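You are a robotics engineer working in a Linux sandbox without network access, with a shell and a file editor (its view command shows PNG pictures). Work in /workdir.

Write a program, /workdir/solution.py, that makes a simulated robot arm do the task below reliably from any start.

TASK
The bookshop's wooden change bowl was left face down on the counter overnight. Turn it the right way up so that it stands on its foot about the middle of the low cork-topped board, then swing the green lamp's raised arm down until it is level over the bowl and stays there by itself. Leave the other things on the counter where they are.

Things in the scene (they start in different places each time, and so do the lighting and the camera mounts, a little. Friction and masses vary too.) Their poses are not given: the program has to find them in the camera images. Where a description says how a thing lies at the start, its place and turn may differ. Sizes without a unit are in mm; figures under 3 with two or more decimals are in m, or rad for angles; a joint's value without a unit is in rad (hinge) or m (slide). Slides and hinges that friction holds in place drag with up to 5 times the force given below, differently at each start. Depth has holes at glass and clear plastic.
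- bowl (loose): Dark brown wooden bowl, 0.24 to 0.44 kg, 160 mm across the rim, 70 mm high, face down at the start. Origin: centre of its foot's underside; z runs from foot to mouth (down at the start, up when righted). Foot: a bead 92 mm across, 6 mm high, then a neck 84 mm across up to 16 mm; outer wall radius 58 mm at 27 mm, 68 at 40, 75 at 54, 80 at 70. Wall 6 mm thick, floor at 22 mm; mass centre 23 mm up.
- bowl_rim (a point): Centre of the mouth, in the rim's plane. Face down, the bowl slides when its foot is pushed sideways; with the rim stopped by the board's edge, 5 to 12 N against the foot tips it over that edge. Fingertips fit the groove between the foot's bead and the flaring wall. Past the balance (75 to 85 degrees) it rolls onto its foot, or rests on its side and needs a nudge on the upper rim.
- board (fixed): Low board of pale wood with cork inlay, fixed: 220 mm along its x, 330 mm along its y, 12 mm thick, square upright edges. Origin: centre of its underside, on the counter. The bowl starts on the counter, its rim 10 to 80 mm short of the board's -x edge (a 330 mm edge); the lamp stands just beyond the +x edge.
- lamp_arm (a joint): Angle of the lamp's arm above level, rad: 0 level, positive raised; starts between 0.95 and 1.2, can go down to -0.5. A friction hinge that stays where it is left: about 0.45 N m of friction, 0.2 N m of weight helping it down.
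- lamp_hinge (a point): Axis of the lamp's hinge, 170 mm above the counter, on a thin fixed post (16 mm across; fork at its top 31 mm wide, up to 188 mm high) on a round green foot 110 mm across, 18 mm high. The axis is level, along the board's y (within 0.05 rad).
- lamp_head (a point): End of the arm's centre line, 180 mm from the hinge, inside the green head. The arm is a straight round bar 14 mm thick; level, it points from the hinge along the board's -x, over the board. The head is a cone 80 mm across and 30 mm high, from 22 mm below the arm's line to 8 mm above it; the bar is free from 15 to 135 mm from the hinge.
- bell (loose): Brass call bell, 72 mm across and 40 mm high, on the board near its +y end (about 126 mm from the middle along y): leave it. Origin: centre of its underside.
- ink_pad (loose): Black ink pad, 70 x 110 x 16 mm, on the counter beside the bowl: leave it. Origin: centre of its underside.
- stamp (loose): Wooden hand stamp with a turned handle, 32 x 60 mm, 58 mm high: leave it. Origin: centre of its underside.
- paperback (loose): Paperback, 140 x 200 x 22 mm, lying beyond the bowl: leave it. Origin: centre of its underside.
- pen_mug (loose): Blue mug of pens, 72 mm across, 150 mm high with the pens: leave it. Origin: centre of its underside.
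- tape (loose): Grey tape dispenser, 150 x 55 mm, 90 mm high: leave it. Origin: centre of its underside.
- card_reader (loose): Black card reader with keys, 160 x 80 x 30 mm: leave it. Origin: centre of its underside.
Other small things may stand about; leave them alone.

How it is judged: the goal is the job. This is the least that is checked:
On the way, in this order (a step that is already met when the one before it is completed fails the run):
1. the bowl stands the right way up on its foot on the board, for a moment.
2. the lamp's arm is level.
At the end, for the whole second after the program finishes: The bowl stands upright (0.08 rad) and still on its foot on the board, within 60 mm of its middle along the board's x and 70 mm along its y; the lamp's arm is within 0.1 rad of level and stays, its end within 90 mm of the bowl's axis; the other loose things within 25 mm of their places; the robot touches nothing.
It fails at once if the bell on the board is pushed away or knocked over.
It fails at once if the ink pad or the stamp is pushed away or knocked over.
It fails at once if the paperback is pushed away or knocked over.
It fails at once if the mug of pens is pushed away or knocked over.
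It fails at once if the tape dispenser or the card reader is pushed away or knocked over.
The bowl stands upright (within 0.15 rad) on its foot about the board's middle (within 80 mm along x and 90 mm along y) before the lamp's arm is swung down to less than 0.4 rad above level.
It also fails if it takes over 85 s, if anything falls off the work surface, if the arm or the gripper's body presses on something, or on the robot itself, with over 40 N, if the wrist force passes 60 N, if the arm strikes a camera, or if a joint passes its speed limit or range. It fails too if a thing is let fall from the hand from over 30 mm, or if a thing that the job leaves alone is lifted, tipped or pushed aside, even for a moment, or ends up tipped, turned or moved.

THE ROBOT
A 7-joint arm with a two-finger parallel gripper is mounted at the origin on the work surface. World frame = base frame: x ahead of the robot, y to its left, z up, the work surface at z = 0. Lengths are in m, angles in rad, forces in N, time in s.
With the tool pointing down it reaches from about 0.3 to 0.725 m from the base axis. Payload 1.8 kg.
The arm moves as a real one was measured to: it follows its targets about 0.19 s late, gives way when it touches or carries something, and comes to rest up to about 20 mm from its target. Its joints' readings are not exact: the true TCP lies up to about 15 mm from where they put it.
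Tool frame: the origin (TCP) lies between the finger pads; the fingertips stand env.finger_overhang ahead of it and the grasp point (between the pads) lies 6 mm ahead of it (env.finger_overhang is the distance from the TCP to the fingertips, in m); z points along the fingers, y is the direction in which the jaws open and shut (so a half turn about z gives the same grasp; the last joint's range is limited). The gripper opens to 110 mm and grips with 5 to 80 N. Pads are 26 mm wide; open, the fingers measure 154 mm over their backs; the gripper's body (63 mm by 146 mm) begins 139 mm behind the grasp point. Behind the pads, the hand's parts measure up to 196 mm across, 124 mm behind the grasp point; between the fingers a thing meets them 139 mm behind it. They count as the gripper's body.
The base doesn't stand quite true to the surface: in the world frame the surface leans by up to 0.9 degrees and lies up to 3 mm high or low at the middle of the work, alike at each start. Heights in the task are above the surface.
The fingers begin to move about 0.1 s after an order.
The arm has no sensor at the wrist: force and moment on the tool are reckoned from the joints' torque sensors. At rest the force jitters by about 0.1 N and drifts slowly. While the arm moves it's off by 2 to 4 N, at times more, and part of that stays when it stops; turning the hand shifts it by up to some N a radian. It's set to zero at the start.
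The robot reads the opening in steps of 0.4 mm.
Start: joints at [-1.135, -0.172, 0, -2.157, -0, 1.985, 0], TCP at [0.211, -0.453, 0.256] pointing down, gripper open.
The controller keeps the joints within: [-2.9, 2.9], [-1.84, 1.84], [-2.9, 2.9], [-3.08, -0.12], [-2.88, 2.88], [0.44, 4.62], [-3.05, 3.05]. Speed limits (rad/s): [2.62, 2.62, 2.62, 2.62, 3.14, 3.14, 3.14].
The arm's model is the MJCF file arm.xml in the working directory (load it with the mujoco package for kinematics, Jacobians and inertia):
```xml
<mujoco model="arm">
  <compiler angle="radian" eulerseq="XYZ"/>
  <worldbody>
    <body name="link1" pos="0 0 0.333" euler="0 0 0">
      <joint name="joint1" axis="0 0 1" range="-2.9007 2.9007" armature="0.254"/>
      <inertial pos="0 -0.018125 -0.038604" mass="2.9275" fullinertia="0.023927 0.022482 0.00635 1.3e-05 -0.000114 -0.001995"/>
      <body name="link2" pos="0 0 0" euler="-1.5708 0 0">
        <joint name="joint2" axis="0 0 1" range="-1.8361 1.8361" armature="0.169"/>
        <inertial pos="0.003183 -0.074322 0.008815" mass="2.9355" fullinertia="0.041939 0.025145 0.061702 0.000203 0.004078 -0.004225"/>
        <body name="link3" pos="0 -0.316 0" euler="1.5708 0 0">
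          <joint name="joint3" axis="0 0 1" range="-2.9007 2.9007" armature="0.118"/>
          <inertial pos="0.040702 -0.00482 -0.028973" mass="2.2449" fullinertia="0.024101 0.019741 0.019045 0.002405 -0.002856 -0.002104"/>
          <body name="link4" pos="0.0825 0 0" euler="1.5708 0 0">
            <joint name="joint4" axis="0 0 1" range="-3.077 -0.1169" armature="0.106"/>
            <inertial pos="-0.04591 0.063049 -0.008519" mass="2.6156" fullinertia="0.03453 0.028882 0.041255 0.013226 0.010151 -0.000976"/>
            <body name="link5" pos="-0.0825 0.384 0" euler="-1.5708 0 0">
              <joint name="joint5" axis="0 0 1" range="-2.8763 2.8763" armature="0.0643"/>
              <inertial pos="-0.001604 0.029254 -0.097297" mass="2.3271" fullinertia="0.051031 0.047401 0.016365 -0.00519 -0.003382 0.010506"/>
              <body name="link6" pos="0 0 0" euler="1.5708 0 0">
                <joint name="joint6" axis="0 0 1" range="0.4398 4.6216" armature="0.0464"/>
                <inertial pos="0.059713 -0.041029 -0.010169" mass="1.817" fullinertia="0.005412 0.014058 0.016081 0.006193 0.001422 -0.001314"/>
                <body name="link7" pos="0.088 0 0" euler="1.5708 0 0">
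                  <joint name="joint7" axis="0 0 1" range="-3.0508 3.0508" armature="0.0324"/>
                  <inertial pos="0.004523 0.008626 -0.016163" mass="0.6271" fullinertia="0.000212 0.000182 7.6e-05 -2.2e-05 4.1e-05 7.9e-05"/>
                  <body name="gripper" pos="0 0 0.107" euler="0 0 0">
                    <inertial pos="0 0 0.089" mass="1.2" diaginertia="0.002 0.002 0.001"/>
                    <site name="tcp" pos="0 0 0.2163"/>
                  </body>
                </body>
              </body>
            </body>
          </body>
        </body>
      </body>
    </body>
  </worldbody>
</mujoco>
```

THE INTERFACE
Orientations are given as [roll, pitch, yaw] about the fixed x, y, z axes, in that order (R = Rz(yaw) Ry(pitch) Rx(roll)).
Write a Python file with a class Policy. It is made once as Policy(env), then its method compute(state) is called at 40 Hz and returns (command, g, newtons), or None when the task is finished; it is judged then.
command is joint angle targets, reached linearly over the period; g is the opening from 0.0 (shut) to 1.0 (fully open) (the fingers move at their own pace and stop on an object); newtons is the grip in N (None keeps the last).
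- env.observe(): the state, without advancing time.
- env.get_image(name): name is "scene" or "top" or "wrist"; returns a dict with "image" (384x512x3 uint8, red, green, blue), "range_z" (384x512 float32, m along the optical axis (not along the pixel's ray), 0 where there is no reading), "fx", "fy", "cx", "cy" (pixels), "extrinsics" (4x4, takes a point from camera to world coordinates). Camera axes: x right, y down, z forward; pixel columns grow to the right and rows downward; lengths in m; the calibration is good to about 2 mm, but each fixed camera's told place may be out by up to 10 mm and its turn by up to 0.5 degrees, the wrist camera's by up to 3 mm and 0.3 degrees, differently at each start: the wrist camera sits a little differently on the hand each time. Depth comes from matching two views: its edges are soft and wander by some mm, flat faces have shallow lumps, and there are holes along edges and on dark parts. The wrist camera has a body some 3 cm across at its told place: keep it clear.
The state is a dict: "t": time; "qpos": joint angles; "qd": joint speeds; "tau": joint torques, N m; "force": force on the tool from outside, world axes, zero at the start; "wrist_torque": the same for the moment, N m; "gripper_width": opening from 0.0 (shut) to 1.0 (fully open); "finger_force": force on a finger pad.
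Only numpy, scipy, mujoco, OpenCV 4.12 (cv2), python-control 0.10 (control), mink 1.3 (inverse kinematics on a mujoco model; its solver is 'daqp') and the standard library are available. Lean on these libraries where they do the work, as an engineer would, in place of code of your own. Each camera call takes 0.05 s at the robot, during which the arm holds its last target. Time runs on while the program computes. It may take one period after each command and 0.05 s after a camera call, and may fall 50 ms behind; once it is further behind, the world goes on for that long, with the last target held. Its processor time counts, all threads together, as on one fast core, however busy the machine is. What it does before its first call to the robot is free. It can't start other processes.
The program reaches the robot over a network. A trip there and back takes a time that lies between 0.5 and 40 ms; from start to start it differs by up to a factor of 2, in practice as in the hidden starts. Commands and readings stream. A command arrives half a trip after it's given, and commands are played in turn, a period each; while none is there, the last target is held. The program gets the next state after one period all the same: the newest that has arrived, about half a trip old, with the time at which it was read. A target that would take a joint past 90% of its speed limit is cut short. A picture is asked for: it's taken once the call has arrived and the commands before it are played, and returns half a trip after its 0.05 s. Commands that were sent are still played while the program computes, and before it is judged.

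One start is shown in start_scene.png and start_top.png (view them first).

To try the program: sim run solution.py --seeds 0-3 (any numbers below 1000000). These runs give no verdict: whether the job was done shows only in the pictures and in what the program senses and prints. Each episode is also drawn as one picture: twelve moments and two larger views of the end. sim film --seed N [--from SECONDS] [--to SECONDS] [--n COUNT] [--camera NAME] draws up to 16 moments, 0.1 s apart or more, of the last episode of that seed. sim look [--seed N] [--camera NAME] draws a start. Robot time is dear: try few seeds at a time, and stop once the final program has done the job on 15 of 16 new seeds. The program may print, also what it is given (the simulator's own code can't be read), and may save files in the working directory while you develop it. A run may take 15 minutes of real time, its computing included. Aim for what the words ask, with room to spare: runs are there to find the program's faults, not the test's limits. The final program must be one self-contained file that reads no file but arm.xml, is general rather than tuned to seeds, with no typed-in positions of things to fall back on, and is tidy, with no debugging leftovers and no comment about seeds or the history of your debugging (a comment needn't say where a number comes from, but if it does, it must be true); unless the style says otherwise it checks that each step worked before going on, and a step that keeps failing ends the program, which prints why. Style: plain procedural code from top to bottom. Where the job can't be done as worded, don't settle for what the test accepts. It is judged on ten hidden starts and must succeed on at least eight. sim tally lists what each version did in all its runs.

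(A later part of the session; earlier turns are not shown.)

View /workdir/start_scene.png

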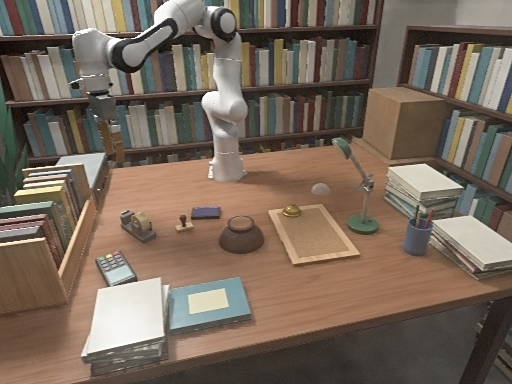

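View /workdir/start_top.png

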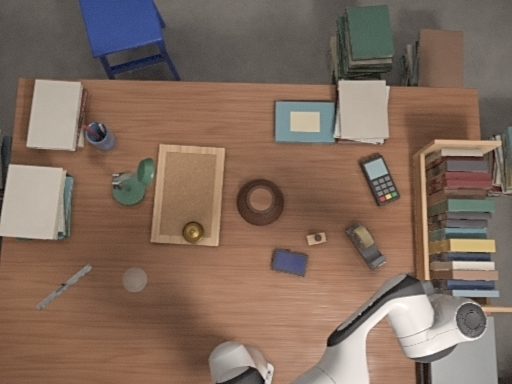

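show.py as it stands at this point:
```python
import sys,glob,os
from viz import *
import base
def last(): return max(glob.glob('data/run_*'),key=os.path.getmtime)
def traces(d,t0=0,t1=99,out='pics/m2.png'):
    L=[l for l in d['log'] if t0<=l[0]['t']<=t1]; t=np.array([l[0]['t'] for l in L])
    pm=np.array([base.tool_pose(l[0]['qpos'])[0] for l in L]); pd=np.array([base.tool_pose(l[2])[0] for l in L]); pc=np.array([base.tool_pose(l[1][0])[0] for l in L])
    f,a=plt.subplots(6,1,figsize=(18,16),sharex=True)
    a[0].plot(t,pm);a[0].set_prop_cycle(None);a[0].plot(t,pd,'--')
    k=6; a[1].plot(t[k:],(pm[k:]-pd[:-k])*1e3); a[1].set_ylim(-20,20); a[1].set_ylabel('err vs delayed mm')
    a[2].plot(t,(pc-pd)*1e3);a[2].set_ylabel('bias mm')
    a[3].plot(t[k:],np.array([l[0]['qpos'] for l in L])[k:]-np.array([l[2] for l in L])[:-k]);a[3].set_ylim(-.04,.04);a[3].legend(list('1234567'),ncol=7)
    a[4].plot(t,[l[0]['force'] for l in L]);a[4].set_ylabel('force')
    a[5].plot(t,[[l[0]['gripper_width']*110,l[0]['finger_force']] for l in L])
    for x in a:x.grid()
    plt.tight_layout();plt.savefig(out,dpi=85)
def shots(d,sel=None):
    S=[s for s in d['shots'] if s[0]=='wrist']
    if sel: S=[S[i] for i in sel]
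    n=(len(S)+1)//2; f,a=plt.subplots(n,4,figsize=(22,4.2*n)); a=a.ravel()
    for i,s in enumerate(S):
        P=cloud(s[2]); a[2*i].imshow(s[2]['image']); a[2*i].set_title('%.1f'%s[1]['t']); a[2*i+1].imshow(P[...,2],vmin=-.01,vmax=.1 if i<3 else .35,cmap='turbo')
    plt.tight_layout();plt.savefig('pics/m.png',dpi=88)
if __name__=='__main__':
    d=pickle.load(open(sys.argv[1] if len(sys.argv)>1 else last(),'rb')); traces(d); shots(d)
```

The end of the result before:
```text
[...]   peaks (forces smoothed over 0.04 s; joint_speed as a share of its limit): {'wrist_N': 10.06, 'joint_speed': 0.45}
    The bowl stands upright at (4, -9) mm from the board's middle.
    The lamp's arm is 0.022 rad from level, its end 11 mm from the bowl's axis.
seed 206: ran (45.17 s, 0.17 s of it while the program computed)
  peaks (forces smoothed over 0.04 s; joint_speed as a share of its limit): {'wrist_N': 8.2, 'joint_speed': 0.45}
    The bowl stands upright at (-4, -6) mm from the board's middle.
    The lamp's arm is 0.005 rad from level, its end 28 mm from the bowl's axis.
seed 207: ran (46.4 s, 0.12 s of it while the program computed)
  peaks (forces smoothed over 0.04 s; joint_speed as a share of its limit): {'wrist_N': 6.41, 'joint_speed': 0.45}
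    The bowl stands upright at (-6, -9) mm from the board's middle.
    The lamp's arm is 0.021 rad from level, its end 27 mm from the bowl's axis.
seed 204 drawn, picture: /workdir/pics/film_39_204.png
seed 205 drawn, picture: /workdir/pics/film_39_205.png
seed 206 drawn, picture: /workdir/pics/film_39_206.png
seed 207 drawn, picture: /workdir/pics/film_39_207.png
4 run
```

```bash
cd /workdir; for r in 208-211 212-215; do sim run solution.py --seeds $r | grep -v -e printed: ; done; python - <<'E'
import cv2,glob,numpy as np
for k,rg in enumerate((range(200,208),range(208,216))):
    rows=[]
    for s in rg:
        im=cv2.imread(glob.glob(f'pics/film_*_{s}.png')[0]); a=cv2.resize(im[:225,:300],(480,360)); b=cv2.resize(im[450:675,900:],(480,360)); cv2.putText(b,str(s),(400,30),0,.9,(0,255,255),2)
        rows.append(np.hstack([a,b]))
    cv2.imwrite(f'pics/sum{k}.png',np.vstack([np.hstack(rows[i:i+2]) for i in range(0,8,2)]))
E
```

View /workdir/pics/sum0.png

View /workdir/pics/sum1.png

```text
seed 208: ran (46.46 s, 0.11 s of it while the program computed)
  peaks (forces smoothed over 0.04 s; joint_speed as a share of its limit): {'wrist_N': 6.34, 'joint_speed': 0.49}
    The bowl stands upright at (-7, -11) mm from the board's middle.
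    The lamp's arm is 0.033 rad from level, its end 29 mm from the bowl's axis.
seed 209: ran (51.86 s, 0.11 s of it while the program computed)
  peaks (forces smoothed over 0.04 s; joint_speed as a share of its limit): {'wrist_N': 11.37, 'joint_speed': 0.45}
    The bowl stands upright at (-7, -9) mm from the board's middle.
    The lamp's arm is -0.011 rad from level, its end 22 mm from the bowl's axis.
seed 210: ran (45.52 s, 0.12 s of it while the program computed)
  peaks (forces smoothed over 0.04 s; joint_speed as a share of its limit): {'wrist_N': 9.88, 'joint_speed': 0.45}
    The bowl stands upright at (-9, -8) mm from the board's middle.
    The lamp's arm is 0.019 rad from level, its end 22 mm from the bowl's axis.
seed 211: ran (45.51 s, 0.11 s of it while the program computed)
  peaks (forces smoothed over 0.04 s; joint_speed as a share of its limit): {'wrist_N': 5.81, 'joint_speed': 0.45}
    The bowl stands upright at (-7, -11) mm from the board's middle.
    The lamp's arm is 0.019 rad from level, its end 22 mm from the bowl's axis.
seed 208 drawn, picture: /workdir/pics/film_43_208.png
seed 209 drawn, picture: /workdir/pics/film_43_209.png
seed 210 drawn, picture: /workdir/pics/film_43_210.png
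seed 211 drawn, picture: /workdir/pics/film_43_211.png
4 run
seed 212: ran (47.08 s, 0.17 s of it while the program computed)
  peaks (forces smoothed over 0.04 s; joint_speed as a share of its limit): {'wrist_N': 9.29, 'joint_speed': 0.45}
    The bowl stands upright at (-6, -14) mm from the board's middle.
    The lamp's arm is 0.003 rad from level, its end 16 mm from the bowl's axis.
seed 213: ran (54.53 s, 0.18 s of it while the program computed)
  peaks (forces smoothed over 0.04 s; joint_speed as a share of its limit): {'wrist_N': 5.68, 'joint_speed': 0.45}
    The bowl stands upright at (-11, -4) mm from the board's middle.
    The lamp's arm is -0.009 rad from level, its end 21 mm from the bowl's axis.
seed 214: ran (45.83 s, 0.12 s of it while the program computed)
  peaks (forces smoothed over 0.04 s; joint_speed as a share of its limit): {'wrist_N': 8.41, 'joint_speed': 0.45}
    The bowl stands upright at (-15, -9) mm from the board's middle.
    The lamp's arm is 0.005 rad from level, its end 33 mm from the bowl's axis.
seed 215: ran (45.17 s, 0.17 s of it while the program computed)
  peaks (forces smoothed over 0.04 s; joint_speed as a share of its limit): {'wrist_N': 8.86, 'joint_speed': 0.45}
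    The bowl stands upright at (-9, -7) mm from the board's middle.
    The lamp's arm is 0.013 rad from level, its end 20 mm from the bowl's axis.
seed 212 drawn, picture: /workdir/pics/film_47_212.png
seed 213 drawn, picture: /workdir/pics/film_47_213.png
seed 214 drawn, picture: /workdir/pics/film_47_214.png
seed 215 drawn, picture: /workdir/pics/film_47_215.png
4 run
```

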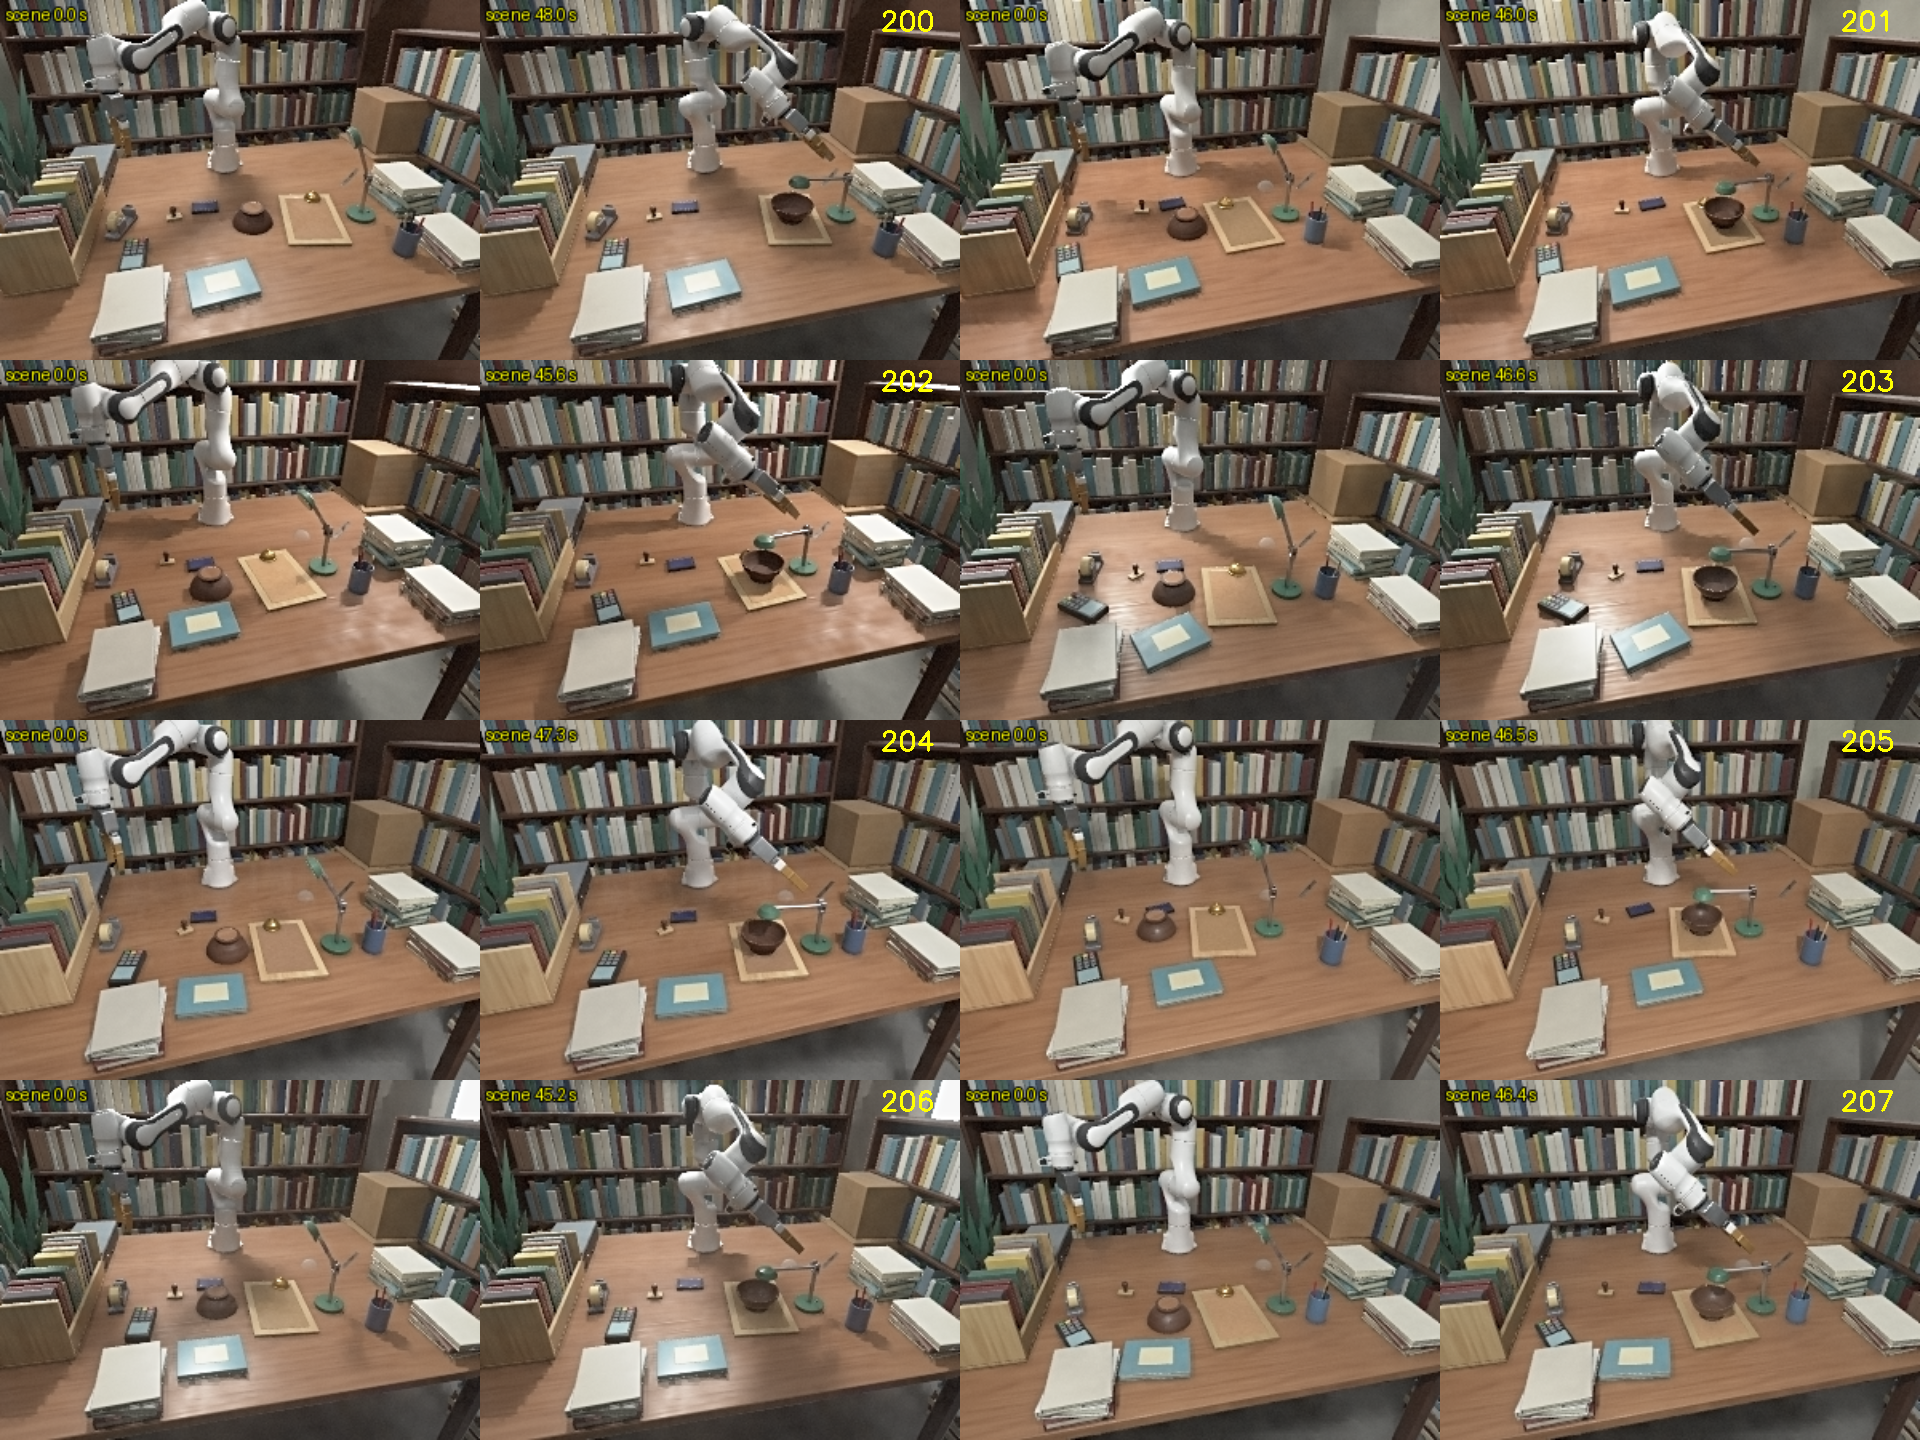

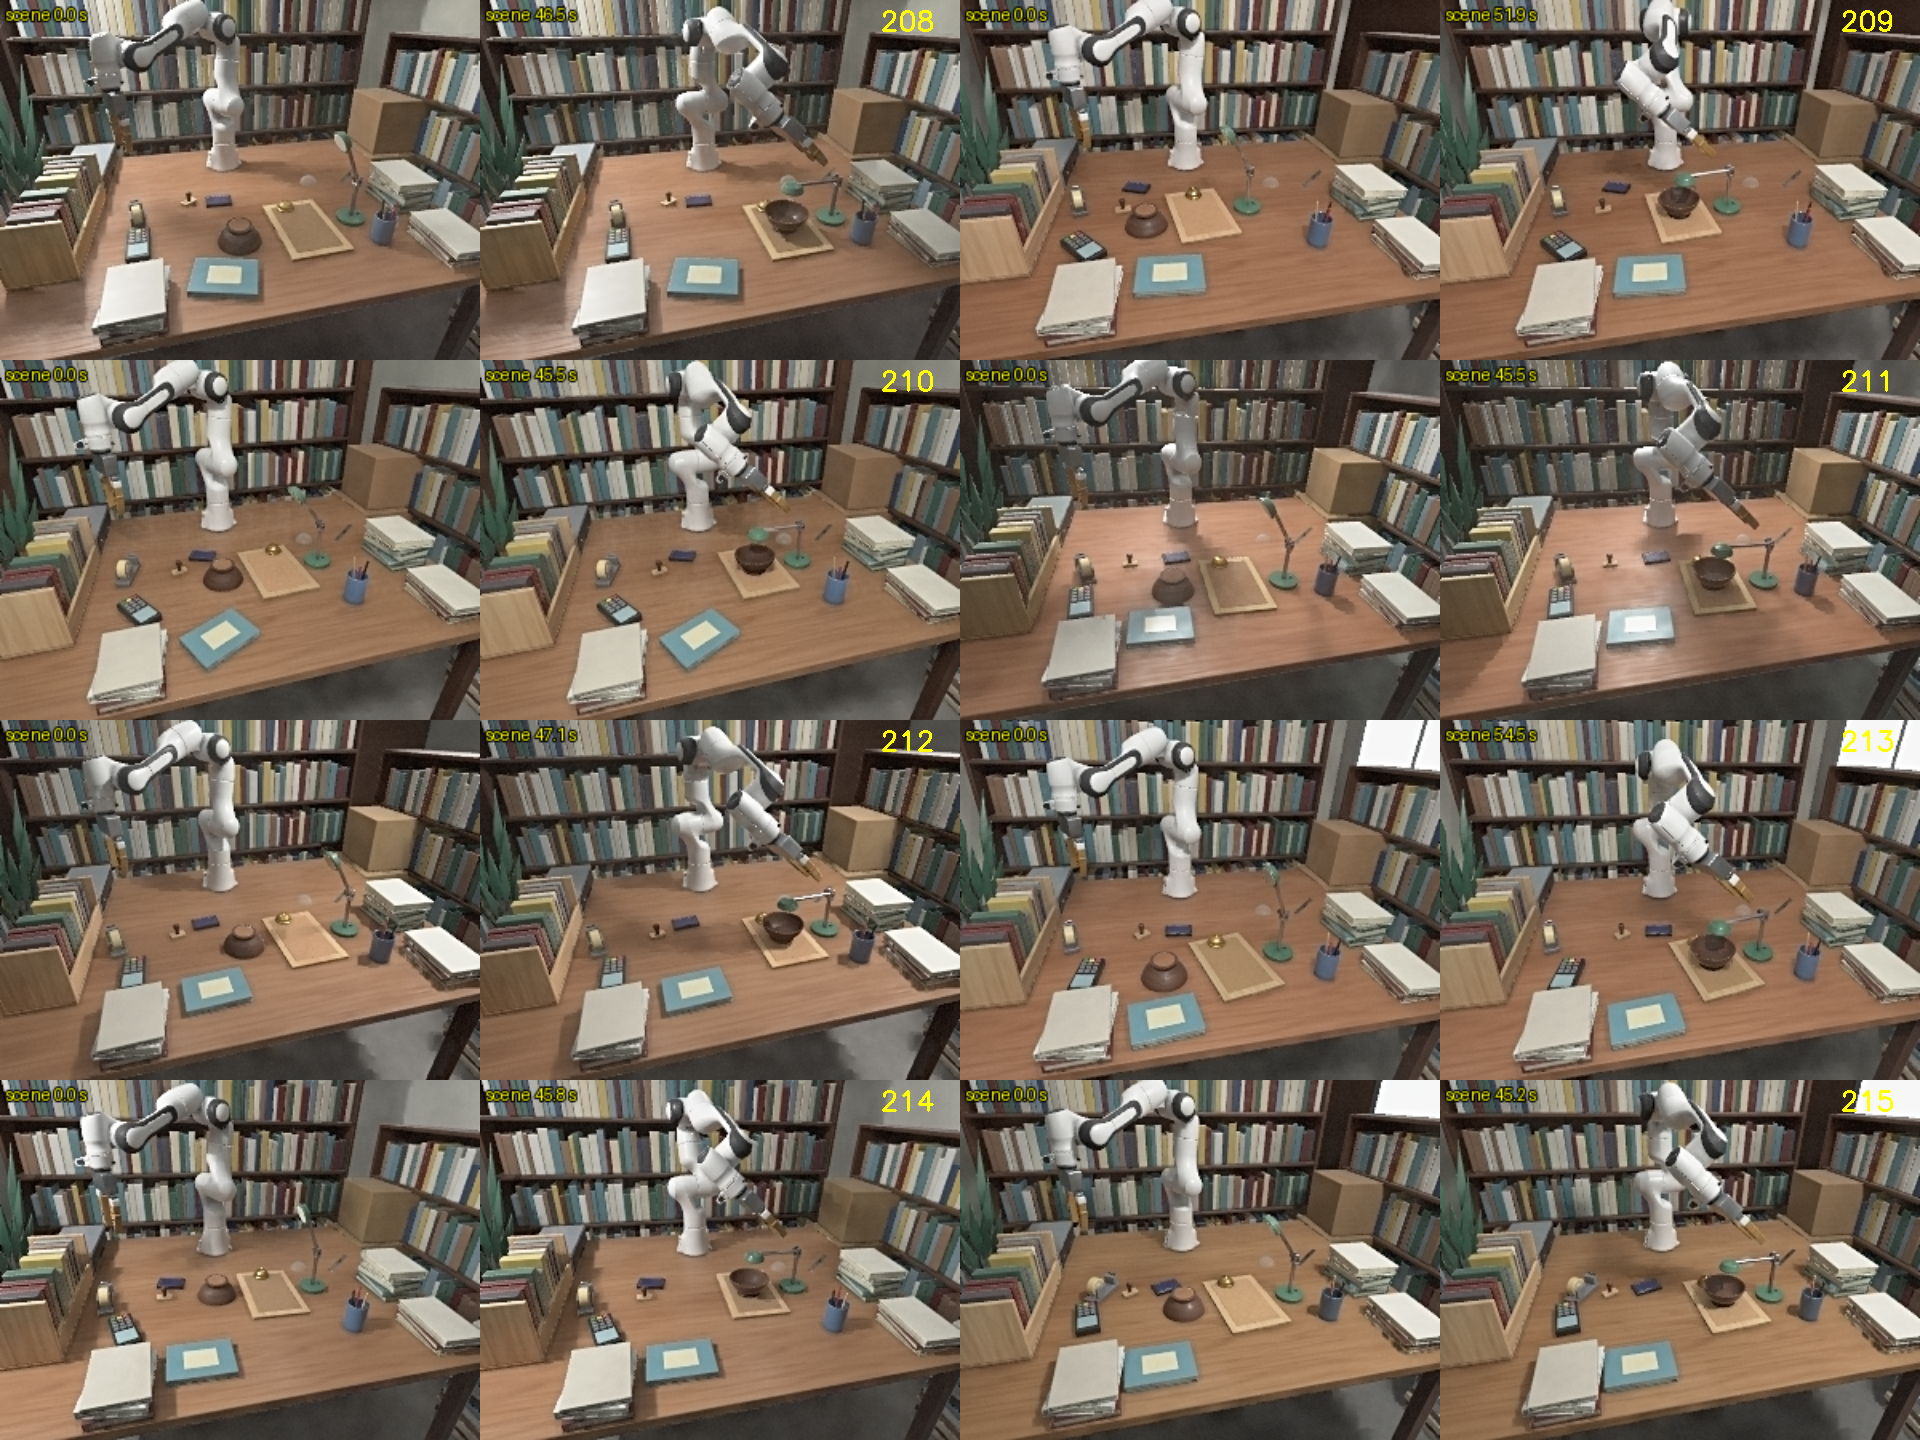

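```bash
cd /workdir; for s in $(seq 200 215); do sim film --seed $s --from 0 --to 37 --n 2 --camera top; done > films.txt; sim film --seed 213 --from 30 --to 54 --n 16 --camera scene | tee f213.txt;  sim film --seed 209 --from 30 --to 51.5 --n 16 --camera scene | tee f209.txt; python - <<'E'
import cv2,numpy as np
T=[]
for l in open('films.txt'):
    im=cv2.imread(l.split()[-1]); h,w=im.shape[:2]
    W=h*4//3; a,b=im[:,:W],im[:,W:2*W]; c=lambda x:cv2.resize(x[int(.3*h):int(.85*h),int(.2*W):int(.65*W)],(240,220))
    T.append(np.hstack([c(a),c(b)]))
print(h,w); cv2.imwrite('pics/m.png',np.vstack([np.hstack(T[i:i+4]) for i in range(0,16,4)]))
cv2.imwrite('pics/m2.png',np.vstack([cv2.imread(open(f).read().split()[-1]) for f in('f213.txt','f209.txt')]))
E
sim tally; md5sum solution.py
```

View /workdir/pics/m.png

View /workdir/pics/m2.png

```text
picture: /workdir/pics/part_24_213.png
picture: /workdir/pics/part_25_209.png
450 1200
version 1, grab.py: 1 runs, on seeds 0; peak wrist force 0 N, highest fall 0 mm, largest shift of a thing to be left alone 0 mm
version 2, grab.py: 6 runs, on seeds 1-6; peak wrist force 0 N, highest fall 0 mm, largest shift of a thing to be left alone 0 mm
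version 3, dev.py: 15 runs, on seeds 1-9,106; peak wrist force 28 N, highest fall 0 mm, largest shift of a thing to be left alone 119 mm
version 4, solution.py: 1 runs, on seeds 9; peak wrist force 8 N, highest fall 0 mm, largest shift of a thing to be left alone 0 mm
version 5, solution.py: 8 runs, on seeds 100-107; peak wrist force 19 N, highest fall 0 mm, largest shift of a thing to be left alone 0 mm
version 6, solution.py as it stands: 16 runs, on seeds 200-215; peak wrist force 19 N, highest fall 1 mm, largest shift of a thing to be left alone 0 mm
59417516f260a7c5b8280d513d45921d  solution.py
```

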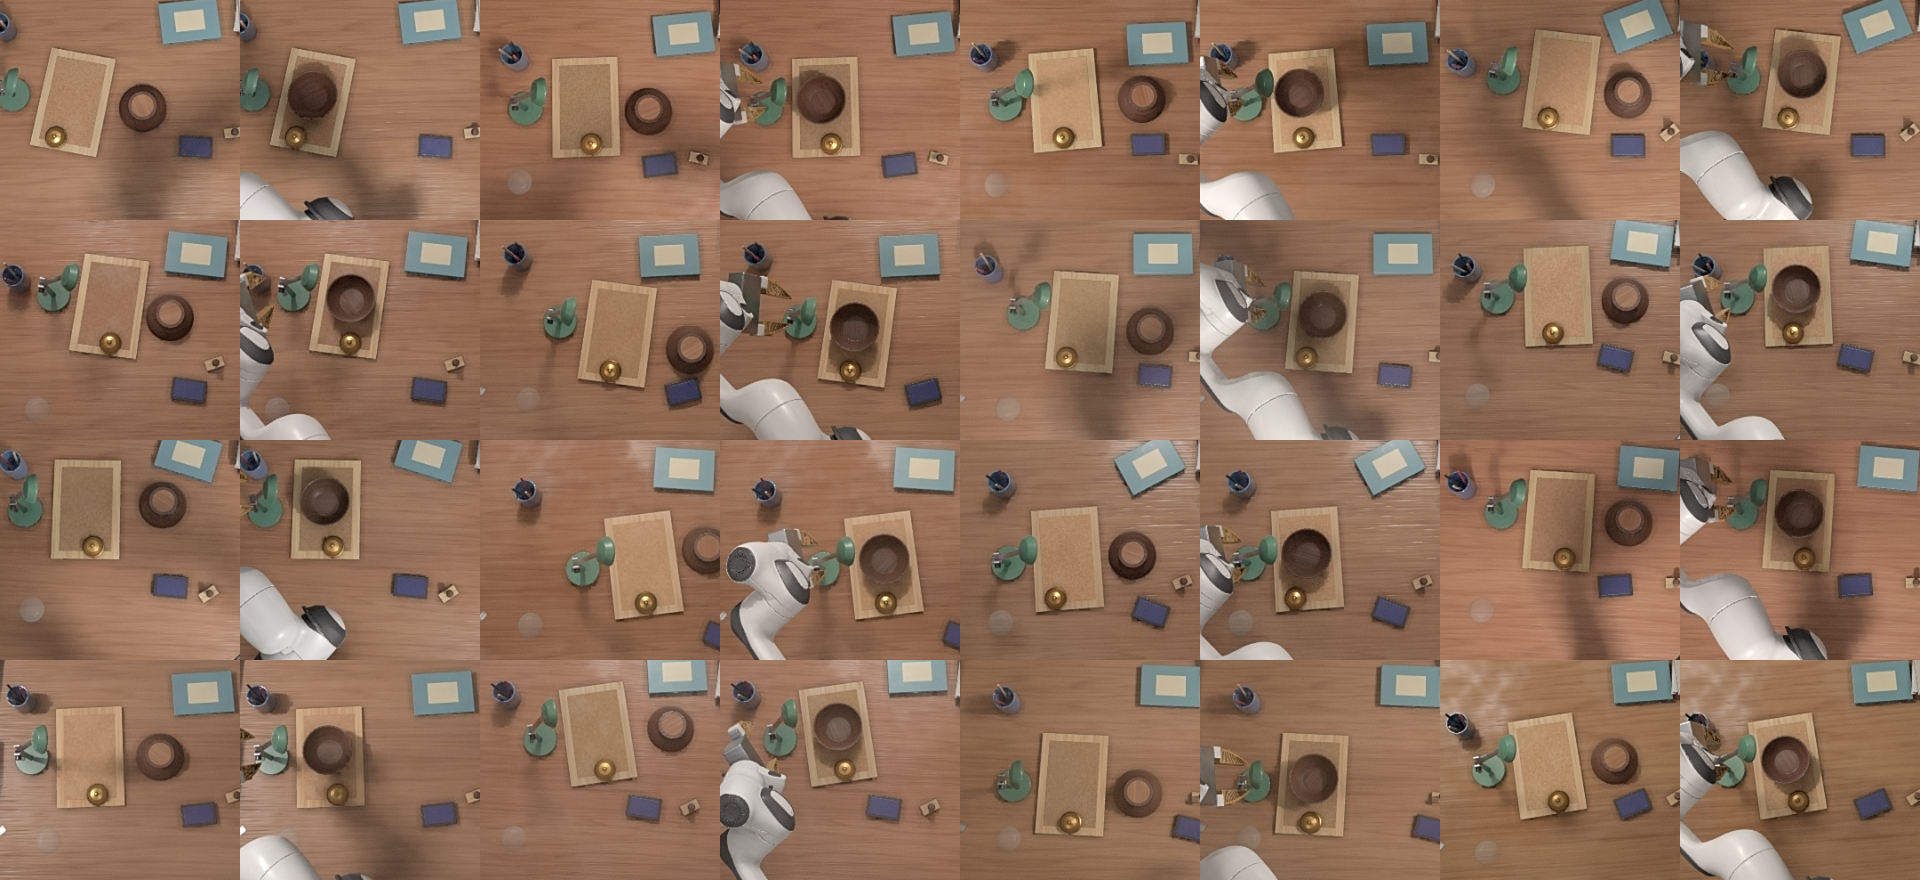

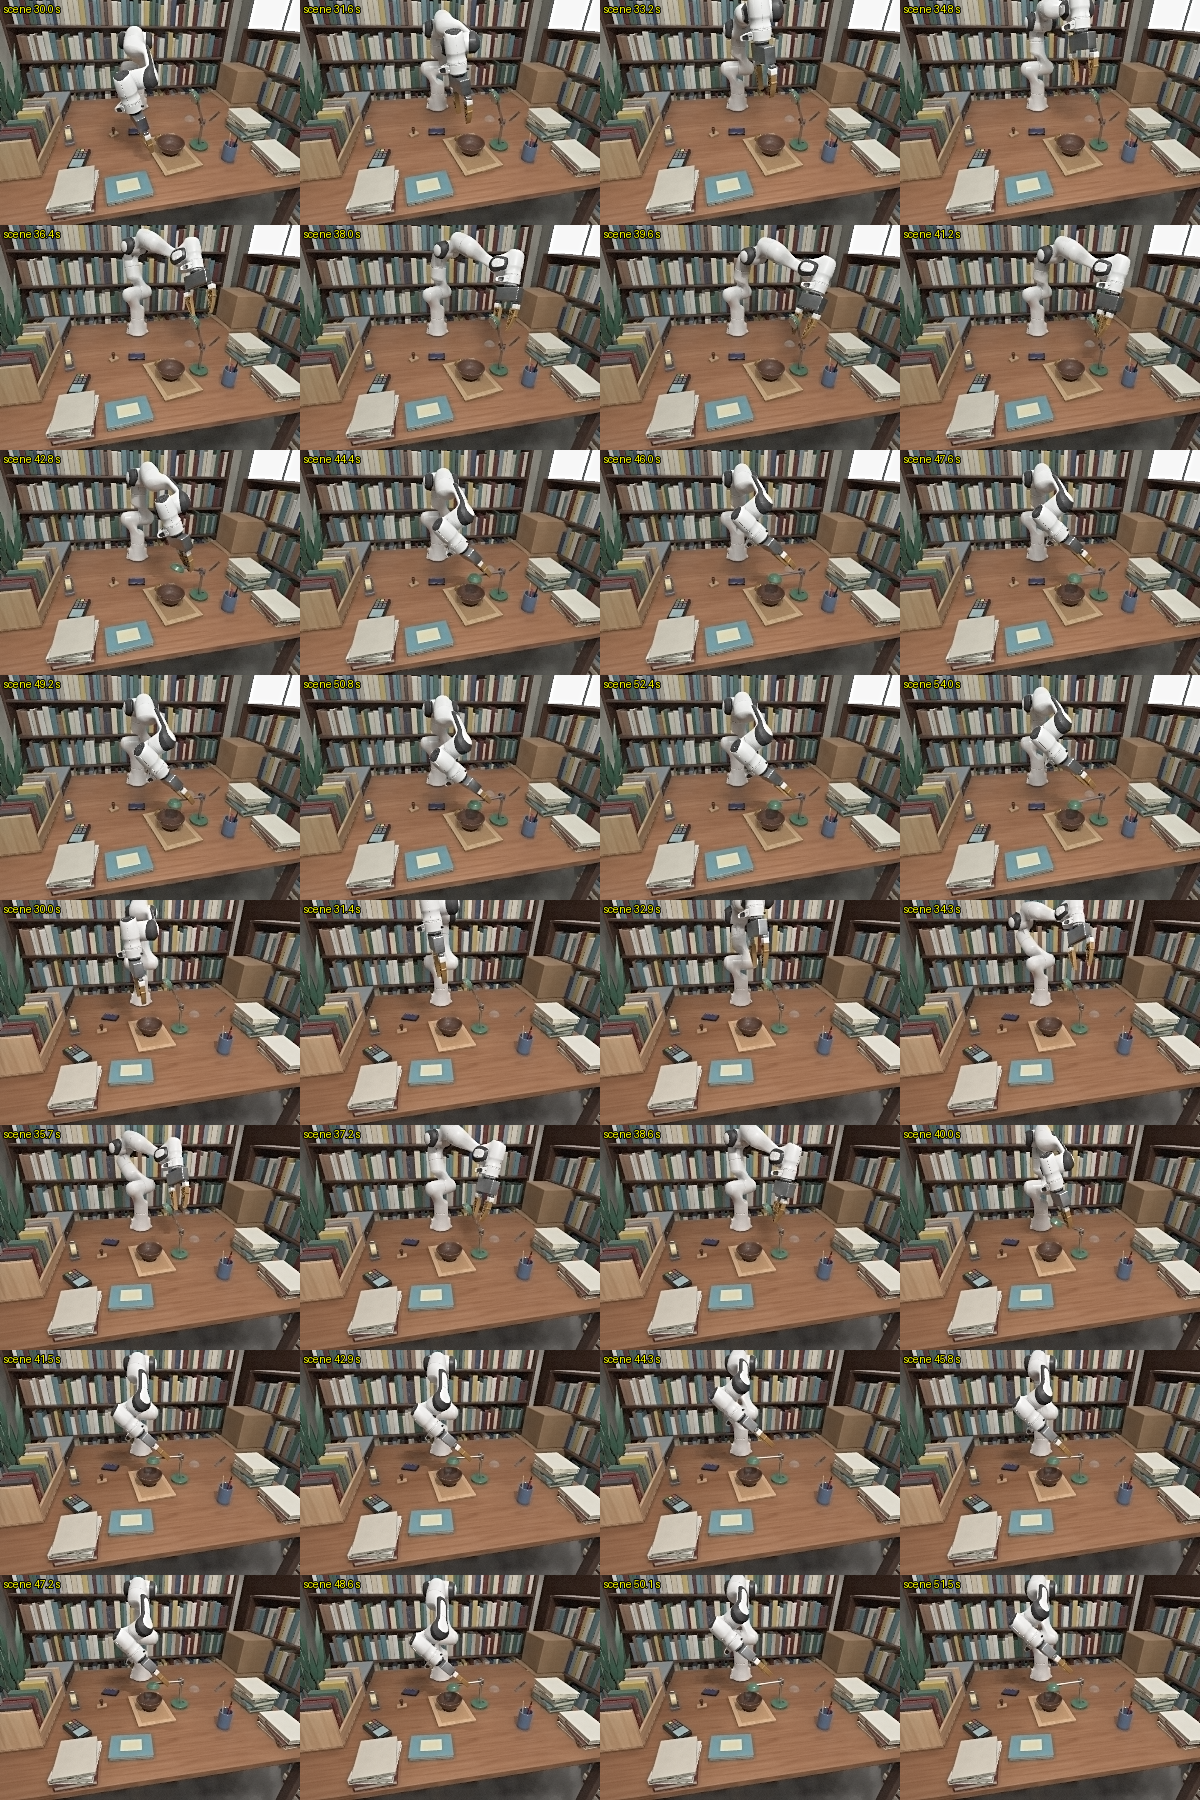

